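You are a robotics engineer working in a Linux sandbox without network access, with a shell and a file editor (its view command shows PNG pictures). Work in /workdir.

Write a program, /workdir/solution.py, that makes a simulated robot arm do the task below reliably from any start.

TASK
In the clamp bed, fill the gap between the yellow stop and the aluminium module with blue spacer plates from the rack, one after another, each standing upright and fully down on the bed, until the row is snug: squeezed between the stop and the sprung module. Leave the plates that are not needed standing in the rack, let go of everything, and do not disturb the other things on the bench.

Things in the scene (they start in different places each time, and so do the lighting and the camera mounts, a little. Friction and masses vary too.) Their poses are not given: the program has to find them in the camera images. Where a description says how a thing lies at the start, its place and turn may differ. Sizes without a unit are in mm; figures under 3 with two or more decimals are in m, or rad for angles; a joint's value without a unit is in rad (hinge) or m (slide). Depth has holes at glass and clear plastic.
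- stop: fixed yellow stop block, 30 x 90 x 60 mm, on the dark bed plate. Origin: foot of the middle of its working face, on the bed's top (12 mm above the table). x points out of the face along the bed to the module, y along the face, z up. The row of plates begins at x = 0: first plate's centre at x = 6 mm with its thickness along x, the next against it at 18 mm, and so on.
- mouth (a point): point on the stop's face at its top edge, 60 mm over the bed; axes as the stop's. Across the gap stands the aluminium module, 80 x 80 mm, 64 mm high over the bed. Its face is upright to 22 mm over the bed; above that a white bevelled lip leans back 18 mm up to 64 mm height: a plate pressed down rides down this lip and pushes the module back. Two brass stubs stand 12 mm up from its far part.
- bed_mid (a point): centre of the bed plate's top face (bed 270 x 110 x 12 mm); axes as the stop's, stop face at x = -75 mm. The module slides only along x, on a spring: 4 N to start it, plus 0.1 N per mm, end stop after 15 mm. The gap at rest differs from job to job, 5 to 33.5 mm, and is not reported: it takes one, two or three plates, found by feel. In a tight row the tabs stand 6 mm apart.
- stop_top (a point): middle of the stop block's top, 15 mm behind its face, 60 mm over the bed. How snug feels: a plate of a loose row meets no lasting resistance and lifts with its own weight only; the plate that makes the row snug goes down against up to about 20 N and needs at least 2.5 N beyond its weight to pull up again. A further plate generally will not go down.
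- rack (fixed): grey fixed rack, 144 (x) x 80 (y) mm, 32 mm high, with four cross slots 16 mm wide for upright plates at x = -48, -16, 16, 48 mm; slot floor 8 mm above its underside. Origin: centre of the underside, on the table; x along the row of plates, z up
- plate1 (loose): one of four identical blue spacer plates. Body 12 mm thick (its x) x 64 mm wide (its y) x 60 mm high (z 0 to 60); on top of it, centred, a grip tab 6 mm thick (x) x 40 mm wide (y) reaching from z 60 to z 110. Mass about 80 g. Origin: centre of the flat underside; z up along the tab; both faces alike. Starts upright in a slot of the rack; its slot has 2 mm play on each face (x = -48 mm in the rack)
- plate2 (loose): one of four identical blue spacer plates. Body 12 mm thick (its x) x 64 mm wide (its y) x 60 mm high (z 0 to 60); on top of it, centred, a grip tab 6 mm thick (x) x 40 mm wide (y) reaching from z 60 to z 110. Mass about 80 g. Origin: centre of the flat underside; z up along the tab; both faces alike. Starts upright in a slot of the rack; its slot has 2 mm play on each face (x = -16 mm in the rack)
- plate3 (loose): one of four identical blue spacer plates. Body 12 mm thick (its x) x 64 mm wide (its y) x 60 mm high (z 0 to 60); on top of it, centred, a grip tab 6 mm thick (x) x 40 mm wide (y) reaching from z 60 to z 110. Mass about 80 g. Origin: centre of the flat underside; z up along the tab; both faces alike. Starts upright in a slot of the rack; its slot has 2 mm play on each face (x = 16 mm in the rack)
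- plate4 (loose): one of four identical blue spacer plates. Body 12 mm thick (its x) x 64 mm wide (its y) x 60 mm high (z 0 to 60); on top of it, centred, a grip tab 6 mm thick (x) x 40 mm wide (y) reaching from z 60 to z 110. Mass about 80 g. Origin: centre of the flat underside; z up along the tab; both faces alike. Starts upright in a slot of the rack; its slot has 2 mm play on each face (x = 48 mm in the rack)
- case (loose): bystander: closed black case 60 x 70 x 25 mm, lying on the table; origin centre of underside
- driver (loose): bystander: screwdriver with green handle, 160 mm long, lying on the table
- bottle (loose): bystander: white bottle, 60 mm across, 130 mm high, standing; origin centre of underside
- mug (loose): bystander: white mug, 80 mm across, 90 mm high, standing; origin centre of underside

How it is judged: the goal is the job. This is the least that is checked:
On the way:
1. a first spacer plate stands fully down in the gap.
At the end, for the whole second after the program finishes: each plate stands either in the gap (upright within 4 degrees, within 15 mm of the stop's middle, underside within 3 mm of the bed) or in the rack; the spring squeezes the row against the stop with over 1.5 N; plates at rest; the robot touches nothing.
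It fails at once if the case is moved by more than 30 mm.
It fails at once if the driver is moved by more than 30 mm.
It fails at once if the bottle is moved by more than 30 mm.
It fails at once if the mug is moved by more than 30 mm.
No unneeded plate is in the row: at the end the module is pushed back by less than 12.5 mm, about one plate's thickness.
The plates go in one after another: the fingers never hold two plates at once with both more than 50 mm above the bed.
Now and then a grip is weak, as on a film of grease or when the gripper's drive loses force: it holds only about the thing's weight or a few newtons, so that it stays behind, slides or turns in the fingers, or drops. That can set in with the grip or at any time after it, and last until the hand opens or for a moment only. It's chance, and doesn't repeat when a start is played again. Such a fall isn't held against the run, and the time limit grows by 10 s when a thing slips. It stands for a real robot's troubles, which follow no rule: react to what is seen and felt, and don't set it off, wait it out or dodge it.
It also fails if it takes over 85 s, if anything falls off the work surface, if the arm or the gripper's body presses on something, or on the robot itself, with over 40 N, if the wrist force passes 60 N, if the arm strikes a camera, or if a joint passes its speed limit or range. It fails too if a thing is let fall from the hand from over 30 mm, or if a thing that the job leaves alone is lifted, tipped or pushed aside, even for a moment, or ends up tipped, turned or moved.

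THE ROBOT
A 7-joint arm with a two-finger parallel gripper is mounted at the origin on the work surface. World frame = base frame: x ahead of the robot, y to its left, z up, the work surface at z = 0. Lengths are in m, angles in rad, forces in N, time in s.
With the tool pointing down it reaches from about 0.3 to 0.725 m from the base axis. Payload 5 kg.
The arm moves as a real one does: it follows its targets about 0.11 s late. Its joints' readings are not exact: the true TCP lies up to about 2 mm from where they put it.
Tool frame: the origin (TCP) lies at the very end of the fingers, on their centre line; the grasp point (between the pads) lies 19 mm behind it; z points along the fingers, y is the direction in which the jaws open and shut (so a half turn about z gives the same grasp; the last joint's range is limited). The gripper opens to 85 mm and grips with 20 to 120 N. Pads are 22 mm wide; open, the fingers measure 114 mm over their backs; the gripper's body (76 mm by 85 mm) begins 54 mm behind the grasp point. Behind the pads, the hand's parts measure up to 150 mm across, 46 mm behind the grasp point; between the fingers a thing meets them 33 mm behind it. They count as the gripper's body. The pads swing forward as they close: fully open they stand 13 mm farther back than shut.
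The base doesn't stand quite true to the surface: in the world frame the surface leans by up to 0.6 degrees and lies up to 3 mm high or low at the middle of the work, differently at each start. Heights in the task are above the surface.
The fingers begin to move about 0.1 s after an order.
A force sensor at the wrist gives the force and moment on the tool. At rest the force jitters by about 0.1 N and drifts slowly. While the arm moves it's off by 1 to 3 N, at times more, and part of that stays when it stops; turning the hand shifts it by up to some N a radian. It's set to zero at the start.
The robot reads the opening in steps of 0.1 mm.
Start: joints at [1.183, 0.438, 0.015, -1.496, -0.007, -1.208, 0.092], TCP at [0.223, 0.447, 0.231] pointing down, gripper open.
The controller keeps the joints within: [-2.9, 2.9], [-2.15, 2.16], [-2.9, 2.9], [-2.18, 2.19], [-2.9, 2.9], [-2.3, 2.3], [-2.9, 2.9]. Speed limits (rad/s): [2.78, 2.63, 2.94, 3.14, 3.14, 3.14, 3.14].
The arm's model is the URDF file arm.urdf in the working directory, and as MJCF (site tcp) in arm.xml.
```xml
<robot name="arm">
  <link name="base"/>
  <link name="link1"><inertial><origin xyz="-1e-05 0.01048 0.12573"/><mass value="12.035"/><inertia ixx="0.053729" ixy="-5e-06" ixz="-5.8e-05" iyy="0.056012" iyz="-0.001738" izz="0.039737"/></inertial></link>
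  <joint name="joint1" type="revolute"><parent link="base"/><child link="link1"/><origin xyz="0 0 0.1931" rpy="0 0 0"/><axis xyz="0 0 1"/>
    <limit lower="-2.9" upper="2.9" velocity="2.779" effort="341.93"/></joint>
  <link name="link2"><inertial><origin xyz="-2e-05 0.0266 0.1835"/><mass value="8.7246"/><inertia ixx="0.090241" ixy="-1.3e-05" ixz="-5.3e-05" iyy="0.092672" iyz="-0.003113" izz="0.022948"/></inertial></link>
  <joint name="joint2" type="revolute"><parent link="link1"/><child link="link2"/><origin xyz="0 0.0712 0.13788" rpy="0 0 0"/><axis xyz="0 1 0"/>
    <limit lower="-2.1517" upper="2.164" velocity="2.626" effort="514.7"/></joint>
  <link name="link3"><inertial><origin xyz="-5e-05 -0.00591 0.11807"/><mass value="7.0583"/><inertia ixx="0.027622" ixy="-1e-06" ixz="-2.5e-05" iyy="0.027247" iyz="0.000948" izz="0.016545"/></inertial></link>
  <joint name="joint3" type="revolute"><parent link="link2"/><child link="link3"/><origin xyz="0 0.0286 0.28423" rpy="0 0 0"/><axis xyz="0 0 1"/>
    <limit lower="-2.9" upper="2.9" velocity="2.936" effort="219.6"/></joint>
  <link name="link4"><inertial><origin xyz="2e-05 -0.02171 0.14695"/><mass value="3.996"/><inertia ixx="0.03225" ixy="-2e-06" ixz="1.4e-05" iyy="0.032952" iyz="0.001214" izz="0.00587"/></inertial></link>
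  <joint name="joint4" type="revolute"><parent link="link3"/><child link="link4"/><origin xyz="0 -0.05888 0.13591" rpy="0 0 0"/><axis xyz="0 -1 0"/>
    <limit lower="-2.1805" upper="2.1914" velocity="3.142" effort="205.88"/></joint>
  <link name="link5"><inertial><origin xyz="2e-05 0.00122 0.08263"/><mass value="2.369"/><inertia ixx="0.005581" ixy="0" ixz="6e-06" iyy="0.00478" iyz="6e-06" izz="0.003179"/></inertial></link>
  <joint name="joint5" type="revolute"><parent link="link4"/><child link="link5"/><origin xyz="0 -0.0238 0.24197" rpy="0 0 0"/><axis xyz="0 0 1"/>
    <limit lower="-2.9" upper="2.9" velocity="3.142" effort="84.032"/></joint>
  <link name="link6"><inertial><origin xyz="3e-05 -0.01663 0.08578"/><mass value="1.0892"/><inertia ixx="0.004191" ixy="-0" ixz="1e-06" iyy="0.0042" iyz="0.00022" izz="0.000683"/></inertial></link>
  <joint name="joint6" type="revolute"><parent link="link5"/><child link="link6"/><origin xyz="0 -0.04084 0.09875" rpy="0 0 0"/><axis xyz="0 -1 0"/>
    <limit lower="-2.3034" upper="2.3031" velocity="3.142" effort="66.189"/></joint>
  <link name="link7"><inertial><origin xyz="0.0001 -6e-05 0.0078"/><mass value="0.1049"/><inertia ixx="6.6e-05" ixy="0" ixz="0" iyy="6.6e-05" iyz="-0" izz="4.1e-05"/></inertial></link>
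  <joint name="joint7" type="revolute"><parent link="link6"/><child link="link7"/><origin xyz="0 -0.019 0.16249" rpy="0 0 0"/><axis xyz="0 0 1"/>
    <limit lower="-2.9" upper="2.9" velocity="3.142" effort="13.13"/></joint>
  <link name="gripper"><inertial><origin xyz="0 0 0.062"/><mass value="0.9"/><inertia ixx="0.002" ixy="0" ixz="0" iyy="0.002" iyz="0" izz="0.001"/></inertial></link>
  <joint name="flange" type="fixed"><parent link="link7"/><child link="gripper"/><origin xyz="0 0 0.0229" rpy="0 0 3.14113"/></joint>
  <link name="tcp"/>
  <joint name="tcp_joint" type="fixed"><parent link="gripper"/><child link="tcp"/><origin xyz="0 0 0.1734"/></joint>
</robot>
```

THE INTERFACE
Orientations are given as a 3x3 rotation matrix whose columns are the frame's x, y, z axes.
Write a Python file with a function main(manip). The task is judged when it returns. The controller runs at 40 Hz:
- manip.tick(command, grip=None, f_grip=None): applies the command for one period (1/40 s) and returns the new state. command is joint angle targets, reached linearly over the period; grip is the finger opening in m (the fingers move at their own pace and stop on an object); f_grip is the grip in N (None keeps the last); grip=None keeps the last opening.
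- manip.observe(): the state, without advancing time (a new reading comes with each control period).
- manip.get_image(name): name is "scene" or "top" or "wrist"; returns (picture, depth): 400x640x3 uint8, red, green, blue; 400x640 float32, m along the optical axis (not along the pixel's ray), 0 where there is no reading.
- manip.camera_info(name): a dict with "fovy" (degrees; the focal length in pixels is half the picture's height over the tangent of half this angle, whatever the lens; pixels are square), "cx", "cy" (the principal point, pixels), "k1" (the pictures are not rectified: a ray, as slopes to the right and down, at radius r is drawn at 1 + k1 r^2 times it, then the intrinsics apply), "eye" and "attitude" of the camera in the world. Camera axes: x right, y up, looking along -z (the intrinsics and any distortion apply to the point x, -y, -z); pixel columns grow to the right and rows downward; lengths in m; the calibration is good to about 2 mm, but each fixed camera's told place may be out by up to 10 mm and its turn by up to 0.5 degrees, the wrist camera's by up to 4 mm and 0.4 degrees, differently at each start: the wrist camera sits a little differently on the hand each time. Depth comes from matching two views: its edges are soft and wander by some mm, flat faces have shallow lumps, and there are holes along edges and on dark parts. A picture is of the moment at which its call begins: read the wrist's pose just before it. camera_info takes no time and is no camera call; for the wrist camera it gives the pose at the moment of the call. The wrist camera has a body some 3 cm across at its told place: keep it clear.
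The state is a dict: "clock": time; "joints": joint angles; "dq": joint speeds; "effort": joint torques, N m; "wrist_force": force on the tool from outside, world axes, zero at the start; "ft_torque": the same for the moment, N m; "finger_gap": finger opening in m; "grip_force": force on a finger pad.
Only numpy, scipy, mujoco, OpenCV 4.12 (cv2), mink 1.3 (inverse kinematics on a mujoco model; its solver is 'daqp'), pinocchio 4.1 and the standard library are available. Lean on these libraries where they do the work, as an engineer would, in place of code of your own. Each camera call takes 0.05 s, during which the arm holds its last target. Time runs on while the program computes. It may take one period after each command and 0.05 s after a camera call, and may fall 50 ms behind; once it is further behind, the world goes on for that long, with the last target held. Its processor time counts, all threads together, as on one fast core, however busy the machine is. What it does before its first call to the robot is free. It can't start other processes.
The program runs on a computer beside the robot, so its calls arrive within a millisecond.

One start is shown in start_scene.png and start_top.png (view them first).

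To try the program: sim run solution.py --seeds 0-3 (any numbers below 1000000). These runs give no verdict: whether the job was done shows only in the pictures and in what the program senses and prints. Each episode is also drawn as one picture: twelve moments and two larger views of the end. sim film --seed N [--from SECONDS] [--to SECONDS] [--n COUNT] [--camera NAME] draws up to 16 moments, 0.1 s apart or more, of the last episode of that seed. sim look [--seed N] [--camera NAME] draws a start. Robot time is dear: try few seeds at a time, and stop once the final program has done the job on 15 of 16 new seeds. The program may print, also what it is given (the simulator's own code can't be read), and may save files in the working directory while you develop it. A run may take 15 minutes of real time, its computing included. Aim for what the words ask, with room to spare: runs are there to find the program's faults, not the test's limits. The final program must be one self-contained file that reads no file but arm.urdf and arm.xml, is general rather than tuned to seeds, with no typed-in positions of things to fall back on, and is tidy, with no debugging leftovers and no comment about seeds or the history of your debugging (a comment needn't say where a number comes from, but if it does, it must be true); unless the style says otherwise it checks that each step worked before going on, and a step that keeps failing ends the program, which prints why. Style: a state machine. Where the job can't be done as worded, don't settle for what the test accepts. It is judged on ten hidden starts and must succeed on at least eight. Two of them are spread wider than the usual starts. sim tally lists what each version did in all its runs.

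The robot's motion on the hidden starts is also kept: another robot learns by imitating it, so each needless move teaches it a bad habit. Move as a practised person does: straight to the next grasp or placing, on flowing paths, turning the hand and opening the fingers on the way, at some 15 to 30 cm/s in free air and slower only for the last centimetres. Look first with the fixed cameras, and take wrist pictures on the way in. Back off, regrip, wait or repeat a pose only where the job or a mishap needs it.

```bash
cd /workdir; ls -la; cat arm.xml; sim --help; nproc
```

View /workdir/start_scene.png

View /workdir/start_top.png

```text
total 736
drwxr-xr-x  3 agent agent   4096 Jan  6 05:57 .
drwxr-xr-x 23 root  root    4096 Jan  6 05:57 ..
-rw-r--r--  1 agent agent   3484 Jan  1  1970 arm.urdf
-rw-r--r--  1 agent agent   2420 Jan  1  1970 arm.xml
drwxr-xr-x  2 agent agent   4096 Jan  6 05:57 pics
-rw-r--r--  1 agent agent 375634 Jan  1  1970 start_scene.png
-rw-r--r--  1 agent agent 352692 Jan  1  1970 start_top.png
<mujoco model="arm">
  <compiler angle="radian" eulerseq="XYZ"/>
  <worldbody>
    <body name="link1" pos="0 0 0.1931" euler="0 0 0">
      <joint name="joint1" axis="0 0 1" range="-2.9 2.9" armature="19.1"/>
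      <inertial pos="-1e-05 0.01048 0.12573" mass="12.035" fullinertia="0.053729 0.056012 0.039737 -5e-06 -5.8e-05 -0.001738"/>
      <body name="link2" pos="0 0.0712 0.13788" euler="0 0 0">
        <joint name="joint2" axis="0 1 0" range="-2.1517 2.164" armature="32.9"/>
        <inertial pos="-2e-05 0.0266 0.1835" mass="8.7246" fullinertia="0.090241 0.092672 0.022948 -1.3e-05 -5.3e-05 -0.003113"/>
        <body name="link3" pos="0 0.0286 0.28423" euler="0 0 0">
          <joint name="joint3" axis="0 0 1" range="-2.9 2.9" armature="10.7"/>
          <inertial pos="-5e-05 -0.00591 0.11807" mass="7.0583" fullinertia="0.027622 0.027247 0.016545 -1e-06 -2.5e-05 0.000948"/>
          <body name="link4" pos="0 -0.05888 0.13591" euler="0 0 0">
            <joint name="joint4" axis="0 -1 0" range="-2.1805 2.1914" armature="6.31"/>
            <inertial pos="2e-05 -0.02171 0.14695" mass="3.996" fullinertia="0.03225 0.032952 0.00587 -2e-06 1.4e-05 0.001214"/>
            <body name="link5" pos="0 -0.0238 0.24197" euler="0 0 0">
              <joint name="joint5" axis="0 0 1" range="-2.9 2.9" armature="0.652"/>
              <inertial pos="2e-05 0.00122 0.08263" mass="2.369" fullinertia="0.005581 0.00478 0.003179 0 6e-06 6e-06"/>
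              <body name="link6" pos="0 -0.04084 0.09875" euler="0 0 0">
                <joint name="joint6" axis="0 -1 0" range="-2.3034 2.3031" armature="0.427"/>
                <inertial pos="3e-05 -0.01663 0.08578" mass="1.0892" fullinertia="0.004191 0.0042 0.000683 -0 1e-06 0.00022"/>
                <body name="link7" pos="0 -0.019 0.16249" euler="0 0 0">
                  <joint name="joint7" axis="0 0 1" range="-2.9 2.9" armature="0.0923"/>
                  <inertial pos="0.0001 -6e-05 0.0078" mass="0.1049" fullinertia="6.6e-05 6.6e-05 4.1e-05 0 0 -0"/>
                  <body name="gripper" pos="0 0 0.0229" euler="0 0 3.14113">
                    <inertial pos="0 0 0.062" mass="0.9" diaginertia="0.002 0.002 0.001"/>
                    <site name="tcp" pos="0 0 0.1734"/>
                  </body>
                </body>
              </body>
            </body>
          </body>
        </body>
      </body>
    </body>
  </worldbody>
</mujoco>usage: sim [-h] {run,look,film,tally} ...

positional arguments:
  {run,look,film,tally}

options:
  -h, --help            show this help message and exit
4
```

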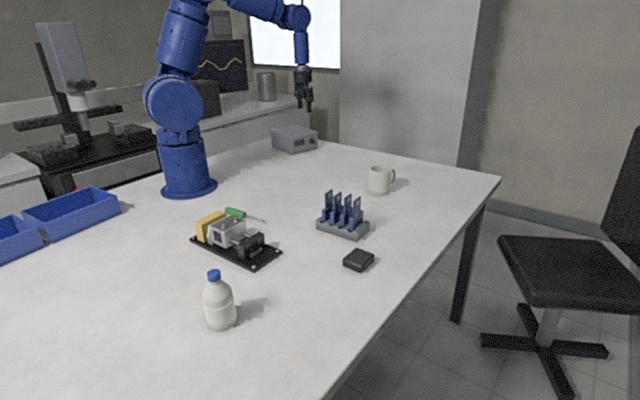

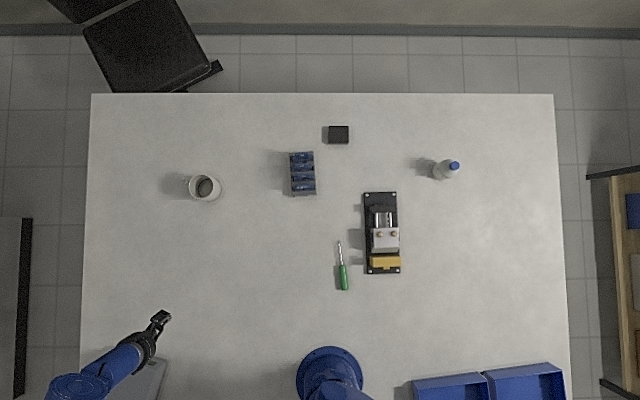

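```bash
cd /workdir; sim run -h; sim look -h; sim film -h; sim tally; ls pics; for s in 1 2 3 4 5 6; do sim look --seed $s --camera top; done; sim look --seed 1 --camera wrist; python -c "import matplotlib; print(matplotlib.__version__)"
```

```text
usage: sim run [-h] [--seeds SEEDS] [--film] program

positional arguments:
  program

options:
  -h, --help     show this help message and exit
  --seeds SEEDS
  --film
usage: sim look [-h] [--seed SEED] [--camera CAMERA]

options:
  -h, --help       show this help message and exit
  --seed SEED
  --camera CAMERA
usage: sim film [-h] [--seed SEED] [--from START] [--to STOP] [--n N]
                [--camera CAMERA]

options:
  -h, --help       show this help message and exit
  --seed SEED
  --from START
  --to STOP
  --n N
  --camera CAMERA
no runs yet
picture: /workdir/pics/look_1.png
picture: /workdir/pics/look_2.png
picture: /workdir/pics/look_3.png
picture: /workdir/pics/look_4.png
picture: /workdir/pics/look_5.png
picture: /workdir/pics/look_6.png
picture: /workdir/pics/look_7.png
Traceback (most recent call last):
  File "<string>", line 1, in <module>
    import matplotlib; print(matplotlib.__version__)
    ^^^^^^^^^^^^^^^^^
ModuleNotFoundError: No module named 'matplotlib'
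```

```bash
cd /workdir; python -c "
import cv2,numpy as np
I=[cv2.imread(f'pics/look_{i}.png') for i in range(1,7)]
print(I[0].shape)
cv2.imwrite('m.png',np.vstack([np.hstack(I[i:i+2]) for i in (0,2,4)]))"
```

View /workdir/m.png

View /workdir/pics/look_7.png

```text
(400, 640, 3)
```

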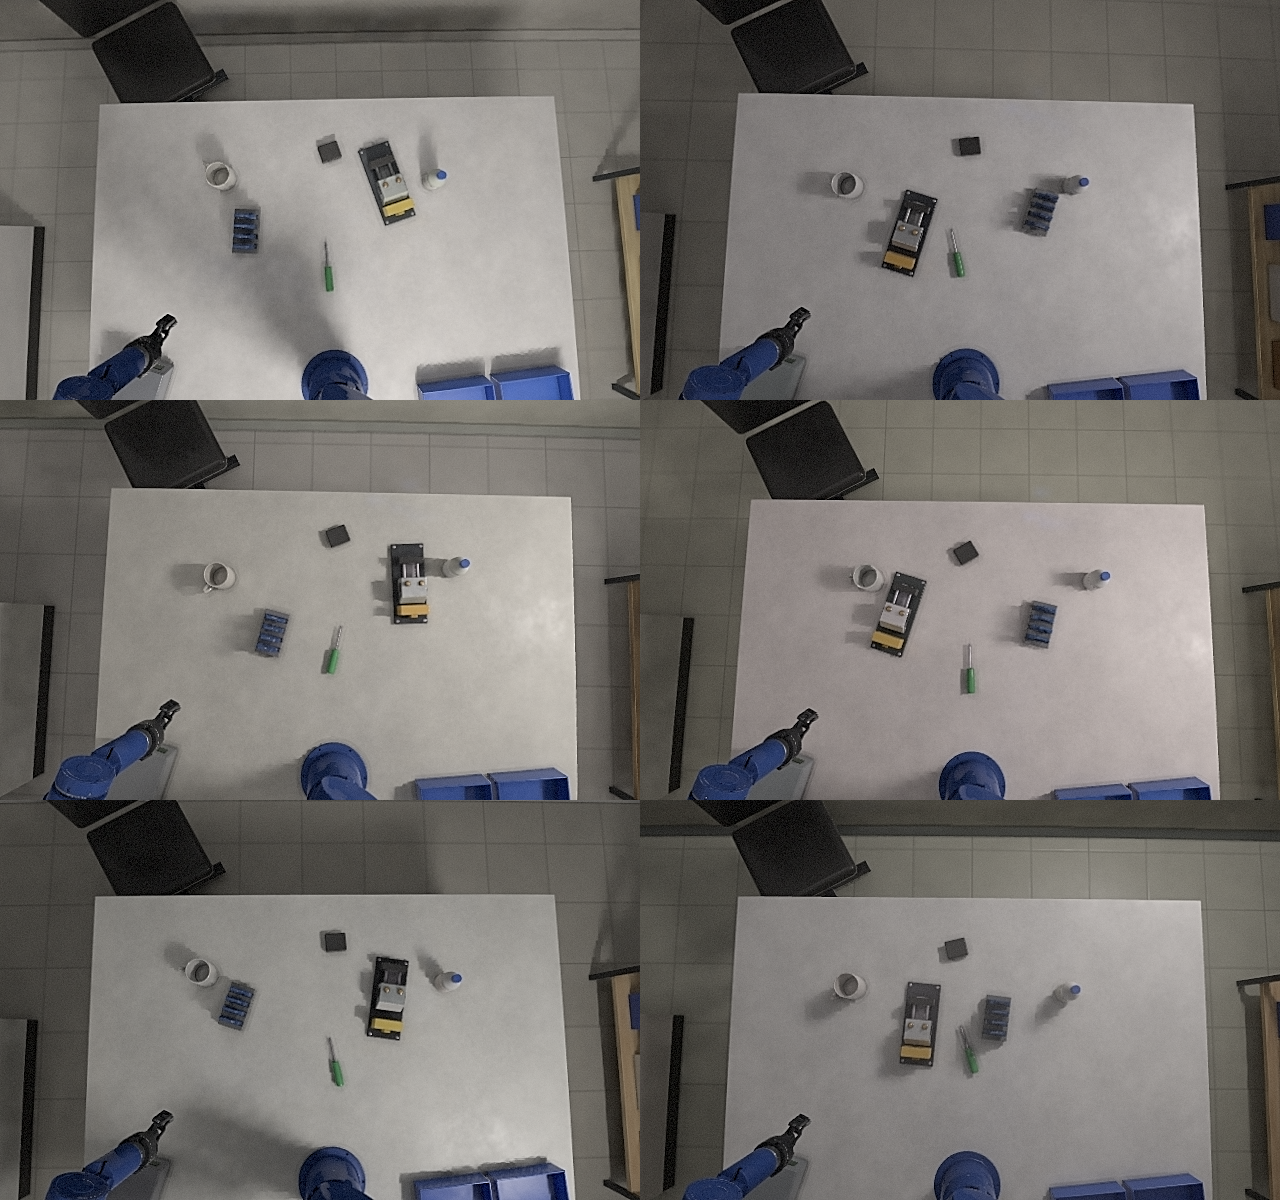

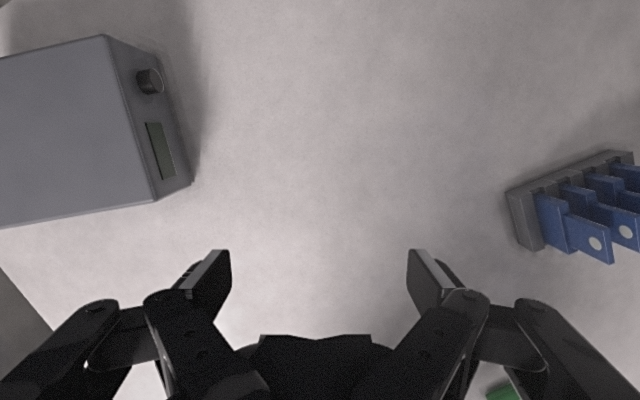

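```bash
cd /workdir; mkdir -p data; cat > probe0.py <<'E'
import numpy as np, pickle, time, os
def main(manip):
    s=manip.observe(); D={'s':s}
    for n in ('top','scene','wrist'):
        D[n]=(manip.camera_info(n),)+tuple(manip.get_image(n))
    k=len([f for f in os.listdir('data') if f.startswith('p0_')])
    pickle.dump(D,open(f'data/p0_{int(abs(D["top"][0]["eye"][0])*1e7)}.pk','wb'))
    print(s); print({n:D[n][0] for n in ('top','scene','wrist')})
E
sim run probe0.py --seeds 0-5; ls data
```

```text
seed 0: ran (1.45 s)
  peaks (forces smoothed over 0.04 s; joint_speed as a share of its limit): {'wrist_N': 0.03, 'joint_speed': 0.0}
  printed:
    {'clock': 0.0, 'joints': array([ 1.1832935 ,  0.4381359 ,  0.0150983 , -1.49680813, -0.00671606,
           -1.20801783,  0.09171352]), 'dq': array([-1.02720395e-03, -4.67884017e-04, -9.87016577e-04,  1.98748485e-05,
            4.64708206e-04,  1.93355147e-03,  1.92747733e-04]), 'effort': array([-6.52256779e-02, -7.12452655e+01, -3.49198222e+00,  1.88822596e+01,
           -1.10372549e+00, -5.14452745e-03,  2.12898430e-02]), 'wrist_force': array([0., 0., 0.]), 'ft_torque': array([-0.00192328, -0.00124405, -0.00289292]), 'grip_force': 0.0, 'finger_gap': 0.085432}
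    {'top': {'fovy': 57.260682040616814, 'cx': 317.24241616314873, 'cy': 194.1834781586315, 'k1': -0.020522896053611444, 'eye': array([0.50190943, 0.03303925, 1.21155688]), 'attitude': array([[-0.0101889 ,  0.99553779, -0.09381203],
           [-0.99994082, -0.01050179, -0.00284213],
           [-0.00381464,  0.09377752,  0.99558587]])}, 'scene': {'fovy': 57.51797048650478, 'cx': 319.22898649429527, 'cy': 201.27838256747137, 'k1': -0.007185175354975718, 'eye': array([ 1.20946293, -0.72719486,  0.59606263]), 'attitude': array([[ 0.78316862, -0.29303516,  0.54843168],
           [ 0.62178722,  0.36161758, -0.6947038 ],
           [ 0.00525011,  0.88507803,  0.46541306]])}, 'wrist': {'fovy': 68.57486080251749, 'cx': 324.035426384298, 'cy': 201.15594747089096, 'k1': -0.029986611737137348, 'eye': array([0.25206072, 0.50600876, 0.37356963]), 'attitude': array([[ 8.94020043e-01,  4.32392982e-01,  1.17322087e-01],
           [-4.48026931e-01,  8.62928565e-01,  2.33722400e-01],
           [-1.80654837e-04, -2.61515965e-01,  9.65199134e-01]])}}
seed 1: ran (1.45 s)
  peaks (forces smoothed over 0.04 s; joint_speed as a share of its limit): {'wrist_N': 0.02, 'joint_speed': 0.0}
  printed:
    {'clock': 0.0, 'joints': array([ 1.18330896,  0.43813748,  0.01508729, -1.49681945, -0.00671225,
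           -1.20799751,  0.09169647]), 'dq': array([-9.19820879e-04, -4.29899552e-06,  1.14214103e-03,  1.23878189e-03,
            7.57438667e-04,  6.28102535e-04,  4.31209261e-04]), 'effort': array([-4.79699559e-01, -7.05159052e+01, -3.52976611e+00,  2.61944526e+01,
           -1.10230651e+00,  3.13536543e-02,  2.09879379e-02]), 'wrist_force': array([0., 0., 0.]), 'ft_torque': array([ 0.00285476, -0.00653157,  0.00193243]), 'grip_force': 0.0, 'finger_gap': 0.085432}
    {'top': {'fovy': 57.260682040616814, 'cx': 317.24241616314873, 'cy': 194.1834781586315, 'k1': -0.020522896053611444, 'eye': array([0.48941246, 0.05253814, 1.22763606]), 'attitude': array([[-0.01999735,  0.9952166 , -0.0956244 ],
           [-0.99978888, -0.02035728, -0.00278975],
           [-0.00472306,  0.09554843,  0.99541358]])}, 'scene': {'fovy': 57.51797048650478, 'cx': 319.22898649429527, 'cy': 201.27838256747137, 'k1': -0.007185175354975718, 'eye': array([ 1.21845505, -0.74380832,  0.55078735]), 'attitude': array([[ 0.78927018, -0.26909976,  0.55194013],
           [ 0.6140393 ,  0.34166401, -0.71149241],
           [ 0.00288436,  0.90047267,  0.43490304]])}, 'wrist': {'fovy': 68.57486080251749, 'cx': 324.035426384298, 'cy': 201.15594747089096, 'k1': -0.029986611737137348, 'eye': array([0.25205667, 0.50600883, 0.37357316]), 'attitude': array([[ 8.94023508e-01,  4.32385957e-01,  1.17321573e-01],
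           [-4.48020015e-01,  8.62932333e-01,  2.33721747e-01],
           [-1.82577201e-04, -2.61515149e-01,  9.65199354e-01]])}}
seed 2: ran (1.45 s)
  peaks (forces smoothed over 0.04 s; joint_speed as a share of its limit): {'wrist_N': 0.05, 'joint_speed': 0.0}
  printed:
    {'clock': 0.0, 'joints': array([ 1.18331207,  0.43814528,  0.0150912 , -1.4968082 , -0.00672334,
           -1.20798774,  0.09170223]), 'dq': array([ 0.00068254,  0.00037332,  0.00068083, -0.00115633,  0.00031304,
            0.00043698,  0.00017564]), 'effort': array([ 3.38892328e-02, -7.14046158e+01, -3.50213426e+00,  1.88610783e+01,
           -1.09265772e+00, -9.88005946e-03, -3.77243226e-03]), 'wrist_force': array([0., 0., 0.]), 'ft_torque': array([ 0.00071896,  0.00375087, -0.00204287]), 'grip_force': 0.0, 'finger_gap': 0.085432}
    {'top': {'fovy': 57.260682040616814, 'cx': 317.24241616314873, 'cy': 194.1834781586315, 'k1': -0.020522896053611444, 'eye': array([0.49200857, 0.05833079, 1.23590808]), 'attitude': array([[ 0.01387576,  0.9946115 , -0.1027396 ],
           [-0.99973698,  0.0156764 ,  0.01673961],
           [ 0.01826   ,  0.1024803 ,  0.99456742]])}, 'scene': {'fovy': 57.51797048650478, 'cx': 319.22898649429527, 'cy': 201.27838256747137, 'k1': -0.007185175354975718, 'eye': array([ 1.22636429, -0.71848961,  0.57480061]), 'attitude': array([[ 0.77853959, -0.28084111,  0.5612525 ],
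           [ 0.62742099,  0.36937727, -0.68549496],
           [-0.01479875,  0.88582657,  0.46378043]])}, 'wrist': {'fovy': 68.57486080251749, 'cx': 324.035426384298, 'cy': 201.15594747089096, 'k1': -0.029986611737137348, 'eye': array([0.25206395, 0.50600606, 0.37357263]), 'attitude': array([[ 8.94019234e-01,  4.32394589e-01,  1.17322328e-01],
           [-4.48028545e-01,  8.62927720e-01,  2.33722428e-01],
           [-1.80375900e-04, -2.61516098e-01,  9.65199097e-01]])}}
seed 3: ran (1.45 s)
  peaks (forces smoothed over 0.04 s; joint_speed as a share of its limit): {'wrist_N': 0.02, 'joint_speed': 0.0}
  printed:
    {'clock': 0.0, 'joints': array([ 1.18329616,  0.43814329,  0.01507788, -1.49680954, -0.00670446,
           -1.20799943,  0.09170489]), 'dq': array([ 2.09058763e-04,  5.63933172e-04, -3.45431171e-04, -3.30405246e-04,
            6.50459089e-04, -4.12504853e-04,  2.78635214e-06]), 'effort': array([ 5.21611238e-01, -7.13361199e+01, -3.28761794e+00,  1.88468521e+01,
           -1.06646620e+00,  6.21711784e-03,  2.58202848e-02]), 'wrist_force': array([0., 0., 0.]), 'ft_torque': array([-0.00189997, -0.0026413 , -0.00403901]), 'grip_force': 0.0, 'finger_gap': 0.085432}
    {'top': {'fovy': 57.260682040616814, 'cx': 317.24241616314873, 'cy': 194.1834781586315, 'k1': -0.020522896053611444, 'eye': array([0.49449031, 0.04680367, 1.2333212 ]), 'attitude': array([[ 0.02360434,  0.9966049 , -0.07887654],
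           [-0.99968181,  0.02282787, -0.01073146],
           [-0.00889444,  0.07910475,  0.99682663]])}, 'scene': {'fovy': 57.51797048650478, 'cx': 319.22898649429527, 'cy': 201.27838256747137, 'k1': -0.007185175354975718, 'eye': array([ 1.22213537, -0.73069654,  0.5827832 ]), 'attitude': array([[ 0.77762172, -0.30145972,  0.55174859],
           [ 0.62871873,  0.36704654, -0.68555787],
           [ 0.00415067,  0.87999936,  0.47495673]])}, 'wrist': {'fovy': 68.57486080251749, 'cx': 324.035426384298, 'cy': 201.15594747089096, 'k1': -0.029986611737137348, 'eye': array([0.25206837, 0.50600398, 0.37357074]), 'attitude': array([[ 8.94014302e-01,  4.32405083e-01,  1.17321236e-01],
           [-4.48038388e-01,  8.62922654e-01,  2.33722263e-01],
           [-1.76457676e-04, -2.61515463e-01,  9.65199270e-01]])}}
seed 4: ran (1.45 s)
  peaks (forces smoothed over 0.04 s; joint_speed as a share of its limit): {'wrist_N': 0.03, 'joint_speed': 0.0}
  printed:
    {'clock': 0.0, 'joints': array([ 1.18330882,  0.43813776,  0.01508902, -1.49680612, -0.00671096,
           -1.2080025 ,  0.09168619]), 'dq': array([-0.00032726, -0.00043627, -0.00069081,  0.00029437,  0.00054358,
            0.00033564, -0.00015639]), 'effort': array([-3.46550570e-01, -7.05404061e+01, -3.50083117e+00,  1.89788060e+01,
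           -1.12016239e+00,  5.53833768e-02, -9.32120553e-03]), 'wrist_force': array([0., 0., 0.]), 'ft_torque': array([ 0.00750212, -0.00538834,  0.00805642]), 'grip_force': 0.0, 'finger_gap': 0.085432}
    {'top': {'fovy': 57.260682040616814, 'cx': 317.24241616314873, 'cy': 194.1834781586315, 'k1': -0.020522896053611444, 'eye': array([0.48835439, 0.04035283, 1.23213257]), 'attitude': array([[ 0.00927327,  0.99485748, -0.10085927],
           [-0.99986524,  0.00785872, -0.01441323],
           [-0.01354648,  0.10097934,  0.99479629]])}, 'scene': {'fovy': 57.51797048650478, 'cx': 319.22898649429527, 'cy': 201.27838256747137, 'k1': -0.007185175354975718, 'eye': array([ 1.22849146, -0.7041193 ,  0.5848593 ]), 'attitude': array([[ 0.77095609, -0.27257508,  0.57561232],
           [ 0.63662294,  0.35590306, -0.68413759],
           [-0.01838333,  0.89388805,  0.44791318]])}, 'wrist': {'fovy': 68.57486080251749, 'cx': 324.035426384298, 'cy': 201.15594747089096, 'k1': -0.029986611737137348, 'eye': array([0.25205859, 0.50600842, 0.37357338]), 'attitude': array([[ 8.94022123e-01,  4.32388926e-01,  1.17321184e-01],
           [-4.48022779e-01,  8.62930937e-01,  2.33721602e-01],
           [-1.81446557e-04, -2.61514846e-01,  9.65199437e-01]])}}
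seed 5: ran (1.45 s)
  peaks (forces smoothed over 0.04 s; joint_speed as a share of its limit): {'wrist_N': 0.03, 'joint_speed': 0.0}
  printed:
    {'clock': 0.0, 'joints': array([ 1.18330616,  0.43813695,  0.01508814, -1.49682212, -0.00670994,
           -1.20801052,  0.0916837 ]), 'dq': array([-4.78831717e-04, -1.06848282e-03,  8.24406413e-05, -6.11827749e-04,
            2.85068677e-04, -6.86389755e-04, -8.77097033e-04]), 'effort': array([-6.15447118e-02, -7.14945602e+01, -3.53770204e+00,  1.88206719e+01,
           -1.11457201e+00, -1.82812523e-02,  3.07673018e-02]), 'wrist_force': array([0., 0., 0.]), 'ft_torque': array([-0.00063402,  0.00169706,  0.0027204 ]), 'grip_force': 0.0, 'finger_gap': 0.085432}
    {'top': {'fovy': 57.260682040616814, 'cx': 317.24241616314873, 'cy': 194.1834781586315, 'k1': -0.020522896053611444, 'eye': array([0.49150154, 0.05194635, 1.21652979]), 'attitude': array([[-0.01886337,  0.99577465, -0.08987223],
           [-0.99978356, -0.01799731,  0.01043723],
           [ 0.00877567,  0.09004966,  0.99589861]])}, 'scene': {'fovy': 57.51797048650478, 'cx': 319.22898649429527, 'cy': 201.27838256747137, 'k1': -0.007185175354975718, 'eye': array([ 1.21770181, -0.73850798,  0.57428161]), 'attitude': array([[ 0.78361361, -0.29472516,  0.54688828],
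           [ 0.62088832,  0.34156453, -0.70557166],
           [ 0.02115208,  0.8924521 ,  0.45064602]])}, 'wrist': {'fovy': 68.57486080251749, 'cx': 324.035426384298, 'cy': 201.15594747089096, 'k1': -0.029986611737137348, 'eye': array([0.25206173, 0.50600744, 0.3735713 ]), 'attitude': array([[ 8.94020670e-01,  4.32391583e-01,  1.17322469e-01],
           [-4.48025680e-01,  8.62929190e-01,  2.33722494e-01],
           [-1.81343825e-04, -2.61516219e-01,  9.65199065e-01]])}}
6 run
p0_4883543.pk
p0_4894124.pk
p0_4915015.pk
p0_4920085.pk
p0_4944903.pk
p0_5019094.pk
```

```bash
cd /workdir; cat > a0.py <<'E'
import pickle,glob,numpy as np,cv2,mujoco
np.set_printoptions(precision=4,suppress=True)
m=mujoco.MjModel.from_xml_path('arm.xml');d=mujoco.MjData(m)
import os
F=sorted(glob.glob('data/p0*'),key=os.path.getmtime)
rows=[];rows2=[]
for f in F:
    D=pickle.load(open(f,'rb'))
    d.qpos[:]=D['s']['joints'];mujoco.mj_kinematics(m,d)
    p=d.site_xpos[0];R=d.site_xmat[0].reshape(3,3)
    i,c,z=D['wrist']
    if f==F[0]: print(p,R,R.T@(i['eye']-p),R.T@i['attitude'])
    dz=cv2.applyColorMap(np.clip((z-.05)/.15*255,0,255).astype('u1'),cv2.COLORMAP_JET);dz[z==0]=0
    rows.append(np.hstack([c[200:,:,::-1],dz[200:]]))
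    i,c,z=D['top']
    dz=cv2.applyColorMap(np.clip((z-1.05)/.25*255,0,255).astype('u1'),cv2.COLORMAP_JET);dz[z==0]=0
    rows2.append(cv2.resize(np.hstack([c[120:310,160:480,::-1],dz[120:310,160:480]]),None,fx=2,fy=2,interpolation=0))
cv2.imwrite('m.png',np.vstack(rows));cv2.imwrite('m2.png',np.vstack(rows2[:3]))
E
python a0.py
```

View /workdir/m.png

View /workdir/m2.png

```text
[0.223  0.4471 0.2308] [[ 0.4463  0.8949 -0.0006]
 [ 0.8949 -0.4463 -0.0012]
 [-0.0013 -0.     -1.    ]] [ 0.0655 -0.0003 -0.1429] [[-0.0019  0.9655  0.2603]
 [ 1.      0.0018  0.0007]
 [ 0.0002  0.2603 -0.9655]]
```

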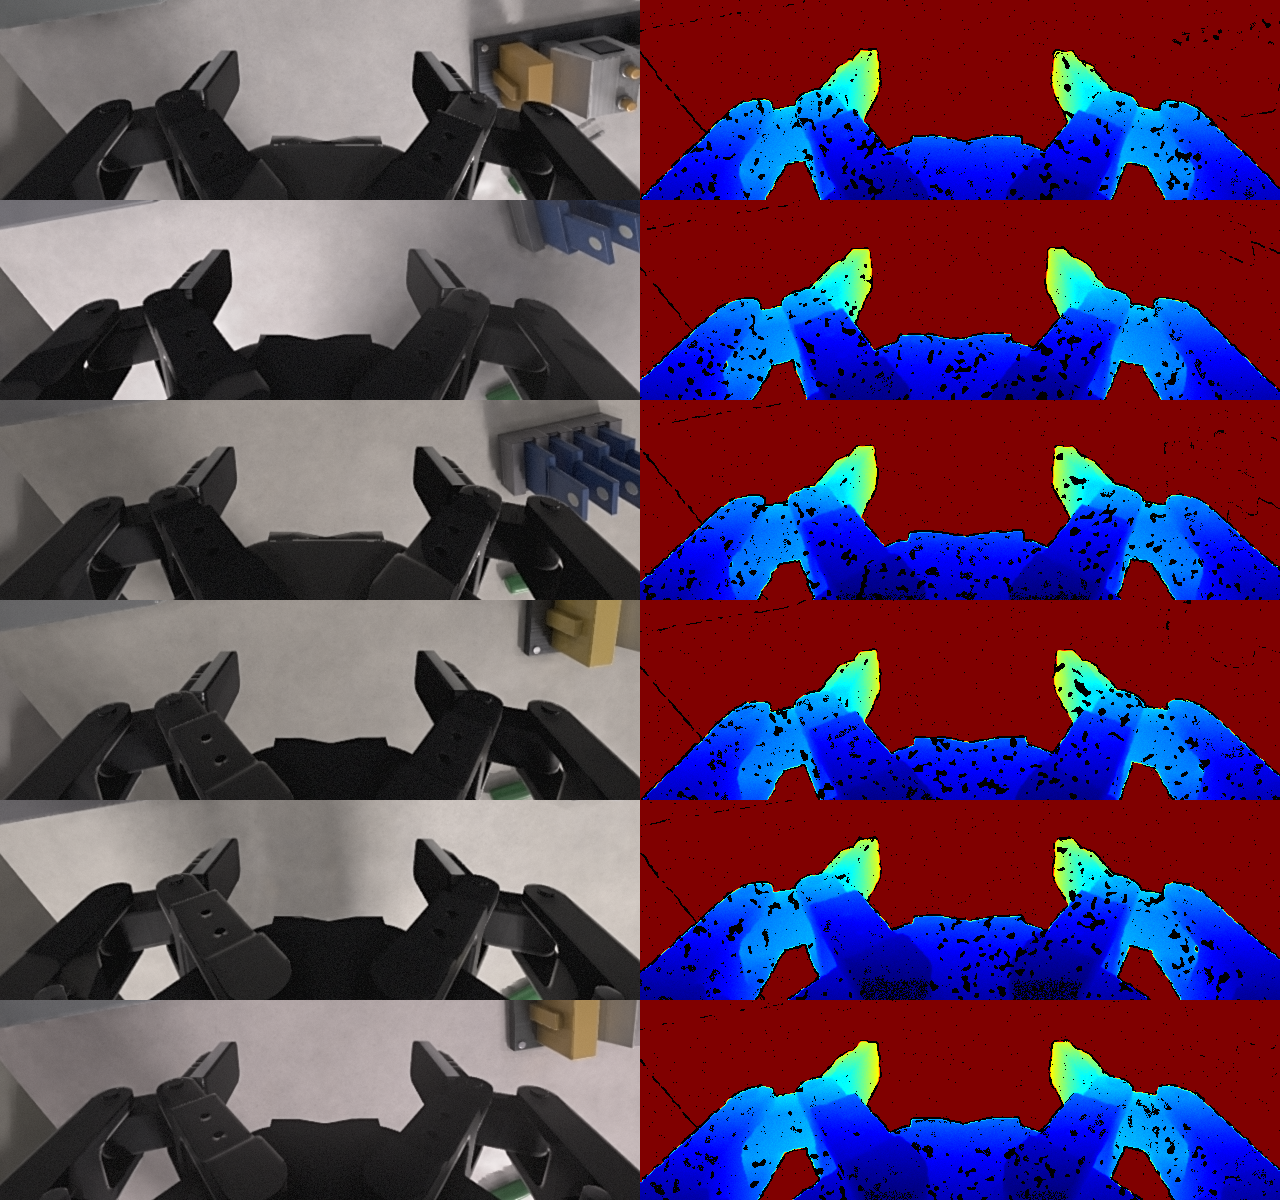

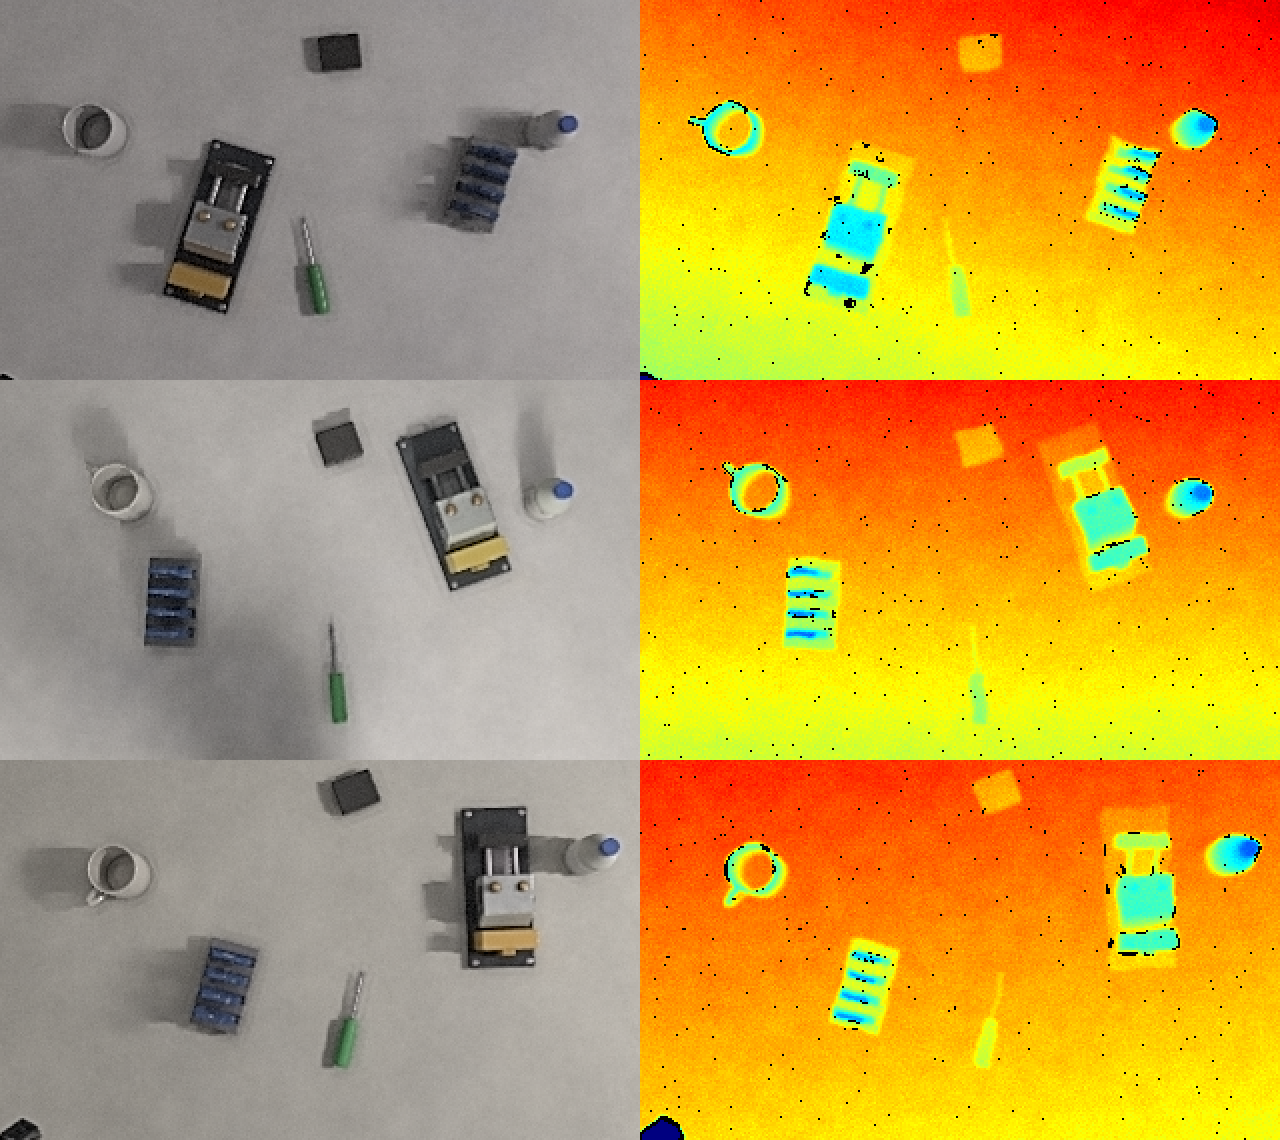

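```bash
cd /workdir; cat > core.py <<'E'
import numpy as np, cv2, mujoco
from scipy.spatial.transform import Rotation
cv2.setNumThreads(1)
DT=1/40
DOWN=np.diag([1.,-1,-1])
def rot(a): return Rotation.from_euler('ZYX',a).as_matrix()
_rays={}
def rays(info):
    key=(info['fovy'],info['cx'],info['cy'],info['k1'])
    if key not in _rays:
        f=200/np.tan(np.radians(info['fovy'])/2)
        u,v=np.meshgrid(np.arange(640.),np.arange(400.))
        xd,yd=(u-info['cx'])/f,(v-info['cy'])/f
        x,y=xd,yd
        for _ in range(5):
            s=1+info['k1']*(x*x+y*y); x,y=xd/s,yd/s
        _rays[key]=np.dstack([x,-y,-np.ones_like(x)]).astype('f4')
    return _rays[key]
def cloud(info,z): return (rays(info)*z[...,None])@info['attitude'].T+info['eye']
def coarse(info,c,z):
    P=cloud(info,z); hsv=cv2.cvtColor(cv2.GaussianBlur(c,(3,3),0),cv2.COLOR_RGB2HSV)
    r=np.hypot(P[...,0],P[...,1]); area=(z>0)&(r>.25)&(r<.85)&(P[...,0]>.15)
    Q=P[area&(abs(P[...,2])<.03)][::7]; A=np.c_[Q[:,:2],np.ones(len(Q))]; k=np.ones(len(Q),bool)
    for t in (.01,.005,.004):
        co=np.linalg.lstsq(A[k],Q[k,2],rcond=None)[0]; k=abs(A@co-Q[:,2])<t
    h=P[...,2]-P[...,:2]@co[:2]-co[2]
    ye=area&(hsv[...,0]>10)&(hsv[...,0]<35)&(hsv[...,1]>90)&(abs(h-.072)<.008)
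    n,l,st,_=cv2.connectedComponentsWithStats(ye.astype('u1')); S=P[l==1+st[1:,4].argmax()][:,:2]
    c0=S.mean(0); M=P[area&(abs(h-.076)<.006)&(hsv[...,1]<60)&(np.linalg.norm(P[...,:2]-c0,axis=2)<.135)][:,:2]
    ax=np.linalg.eigh(np.cov(S.T))[1][:,0]; ax*=np.sign(ax@(np.median(M,0)-c0))
    stop=np.r_[c0+.015*ax,np.arctan2(ax[1],ax[0])]
    bl=area&(hsv[...,0]>100)&(hsv[...,0]<125)&(hsv[...,1]>70)&(h>.04)&(h<.122)
    n,l,st,_=cv2.connectedComponentsWithStats(cv2.dilate(bl.astype('u1'),np.ones((7,7),'u1')))
    B=P[(l==1+st[1:,4].argmax())&bl][:,:2]
    ax=np.linalg.eigh(np.cov(B.T))[1][:,1]; ax*=np.sign(ax[0])
    return stop,np.r_[B.mean(0),np.arctan2(ax[1],ax[0])],co
class Arm:
    def __init__(s,manip):
        s.m=mujoco.MjModel.from_xml_path('arm.xml'); s.d=mujoco.MjData(s.m); s.manip=manip
        s.s=manip.observe(); s.q=s.s['joints'].copy(); p,R=s.fk(s.q)
        s.pose=np.r_[p,Rotation.from_matrix(R@DOWN).as_euler('ZYX')]; s.log=[]; s.pics=[]
    def fk(s,q):
        s.d.qpos[:]=q; mujoco.mj_kinematics(s.m,s.d); mujoco.mj_comPos(s.m,s.d)
        return s.d.site_xpos[0].copy(),s.d.site_xmat[0].reshape(3,3).copy()
    def step(s,pose,**k):
        Rt=rot(pose[3:])@DOWN
        for _ in range(3):
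            p,R=s.fk(s.q); J=np.zeros((6,7)); mujoco.mj_jacSite(s.m,s.d,J[:3],J[3:],0)
            e=np.r_[pose[:3]-p,Rotation.from_matrix(Rt@R.T).as_rotvec()]
            W=np.diag([1,1,.05,1,.5,1,1]); s.q=s.q+W@J.T@np.linalg.solve(J@W@J.T+1e-8*np.eye(6),e)
        s.pose=pose.copy(); s.s=s.manip.tick(s.q,**k); s.log.append((s.s,pose.copy(),s.fk(s.s['joints'])))
    def pic(s,tag):
        s.s=s.manip.observe(); i=s.manip.camera_info('wrist'); s.pics.append((tag,s.s,s.fk(s.s['joints']),i)+tuple(s.manip.get_image('wrist')))
    def move(s,goal,T,pics=(),tag='',**k):
        a=s.pose.copy(); n=int(T/DT)
        for i in range(1,n+1):
            t=i/n; s.step(a+(np.array(goal)-a)*t**3*(10-15*t+6*t*t),**k)
            if any(int(f*n)==i for f in pics): s.pic(f'{tag}{t:.2f}')
E
cat > probe1.py <<'E'
import sys,pickle; sys.path.insert(0,'/workdir')
exec(open('/workdir/core.py').read())
def main(manip):
    a=Arm(manip); top=(manip.camera_info('top'),)+tuple(manip.get_image('top')); a.pic('start')
    stop,rack,co=coarse(*top); print(stop,rack,co)
    def at(f,x,z): return [f[0]+x*np.cos(f[2]),f[1]+x*np.sin(f[2]),z,f[2],0,0]
    a.move(at(rack,.053,.19),2.5,(.6,.7,.8),'rack'); a.move(a.pose,.4); a.pic('rackhi')
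    a.move(at(rack,.053,.14),.6,(.5,),'rackdn'); a.move(a.pose,.4); a.pic('racklo')
    a.move(at(rack,.053,.23),.6)
    a.move(at(stop,.015,.23),2.,(.5,.6,.7,.8),'bed'); a.move(a.pose,.4); a.pic('bedhi')
    a.move(at(stop,.015,.17),.6,grip=.04); a.move(a.pose,.4); a.pic('bedlo')
    pickle.dump(dict(top=top,log=a.log,pics=a.pics,stop=stop,rack=rack),open(f'data/p1_{int(abs(top[0]["eye"][0])*1e7)}.pk','wb'))
E
sim run probe1.py --seeds 0-2
cat > show.py <<'E'
import pickle,sys,cv2,numpy as np
D=pickle.load(open(sys.argv[1],'rb'))
I=[]
for tag,s,fk,i,c,z in D['pics']:
    if len(sys.argv)>2 and tag not in sys.argv[2:]: continue
    c=c[...,::-1].copy(); cv2.putText(c,f"{tag} {s['clock']:.2f}",(5,20),0,.6,(0,0,255),2); I.append(c)
while len(I)%3: I.append(I[0]*0)
cv2.imwrite('m.png',np.vstack([np.hstack(I[i:i+3]) for i in range(0,len(I),3)]))
E
python show.py data/p1_4894124.pk
```

View /workdir/m.png

```text
seed 0: ran (9.82 s)
  peaks (forces smoothed over 0.04 s; joint_speed as a share of its limit): {'wrist_N': 2.2, 'joint_speed': 0.47}
  printed:
    [ 0.50221167  0.26186855 -0.34408034] [ 0.483653   -0.18773915  0.1417178 ] [-0.00210498  0.00730479  0.00413834]
seed 1: ran (9.82 s)
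  peaks (forces smoothed over 0.04 s; joint_speed as a share of its limit): {'wrist_N': 1.82, 'joint_speed': 0.36}
  printed:
    [ 0.56988531 -0.19754112  0.34290465] [ 0.48797461  0.28709535 -0.06284039] [-0.0108076   0.00728834  0.00405901]
seed 2: ran (9.82 s)
  peaks (forces smoothed over 0.04 s; joint_speed as a share of its limit): {'wrist_N': 2.64, 'joint_speed': 0.5}
  printed:
    [ 0.41660471  0.21211066 -0.29230068] [ 0.57509652 -0.23453434 -0.38846369] [0.00541538 0.00858088 0.00471392]
seed 0 drawn, picture: /workdir/pics/film_9_0.png
seed 1 drawn, picture: /workdir/pics/film_9_1.png
seed 2 drawn, picture: /workdir/pics/film_9_2.png
3 run
```

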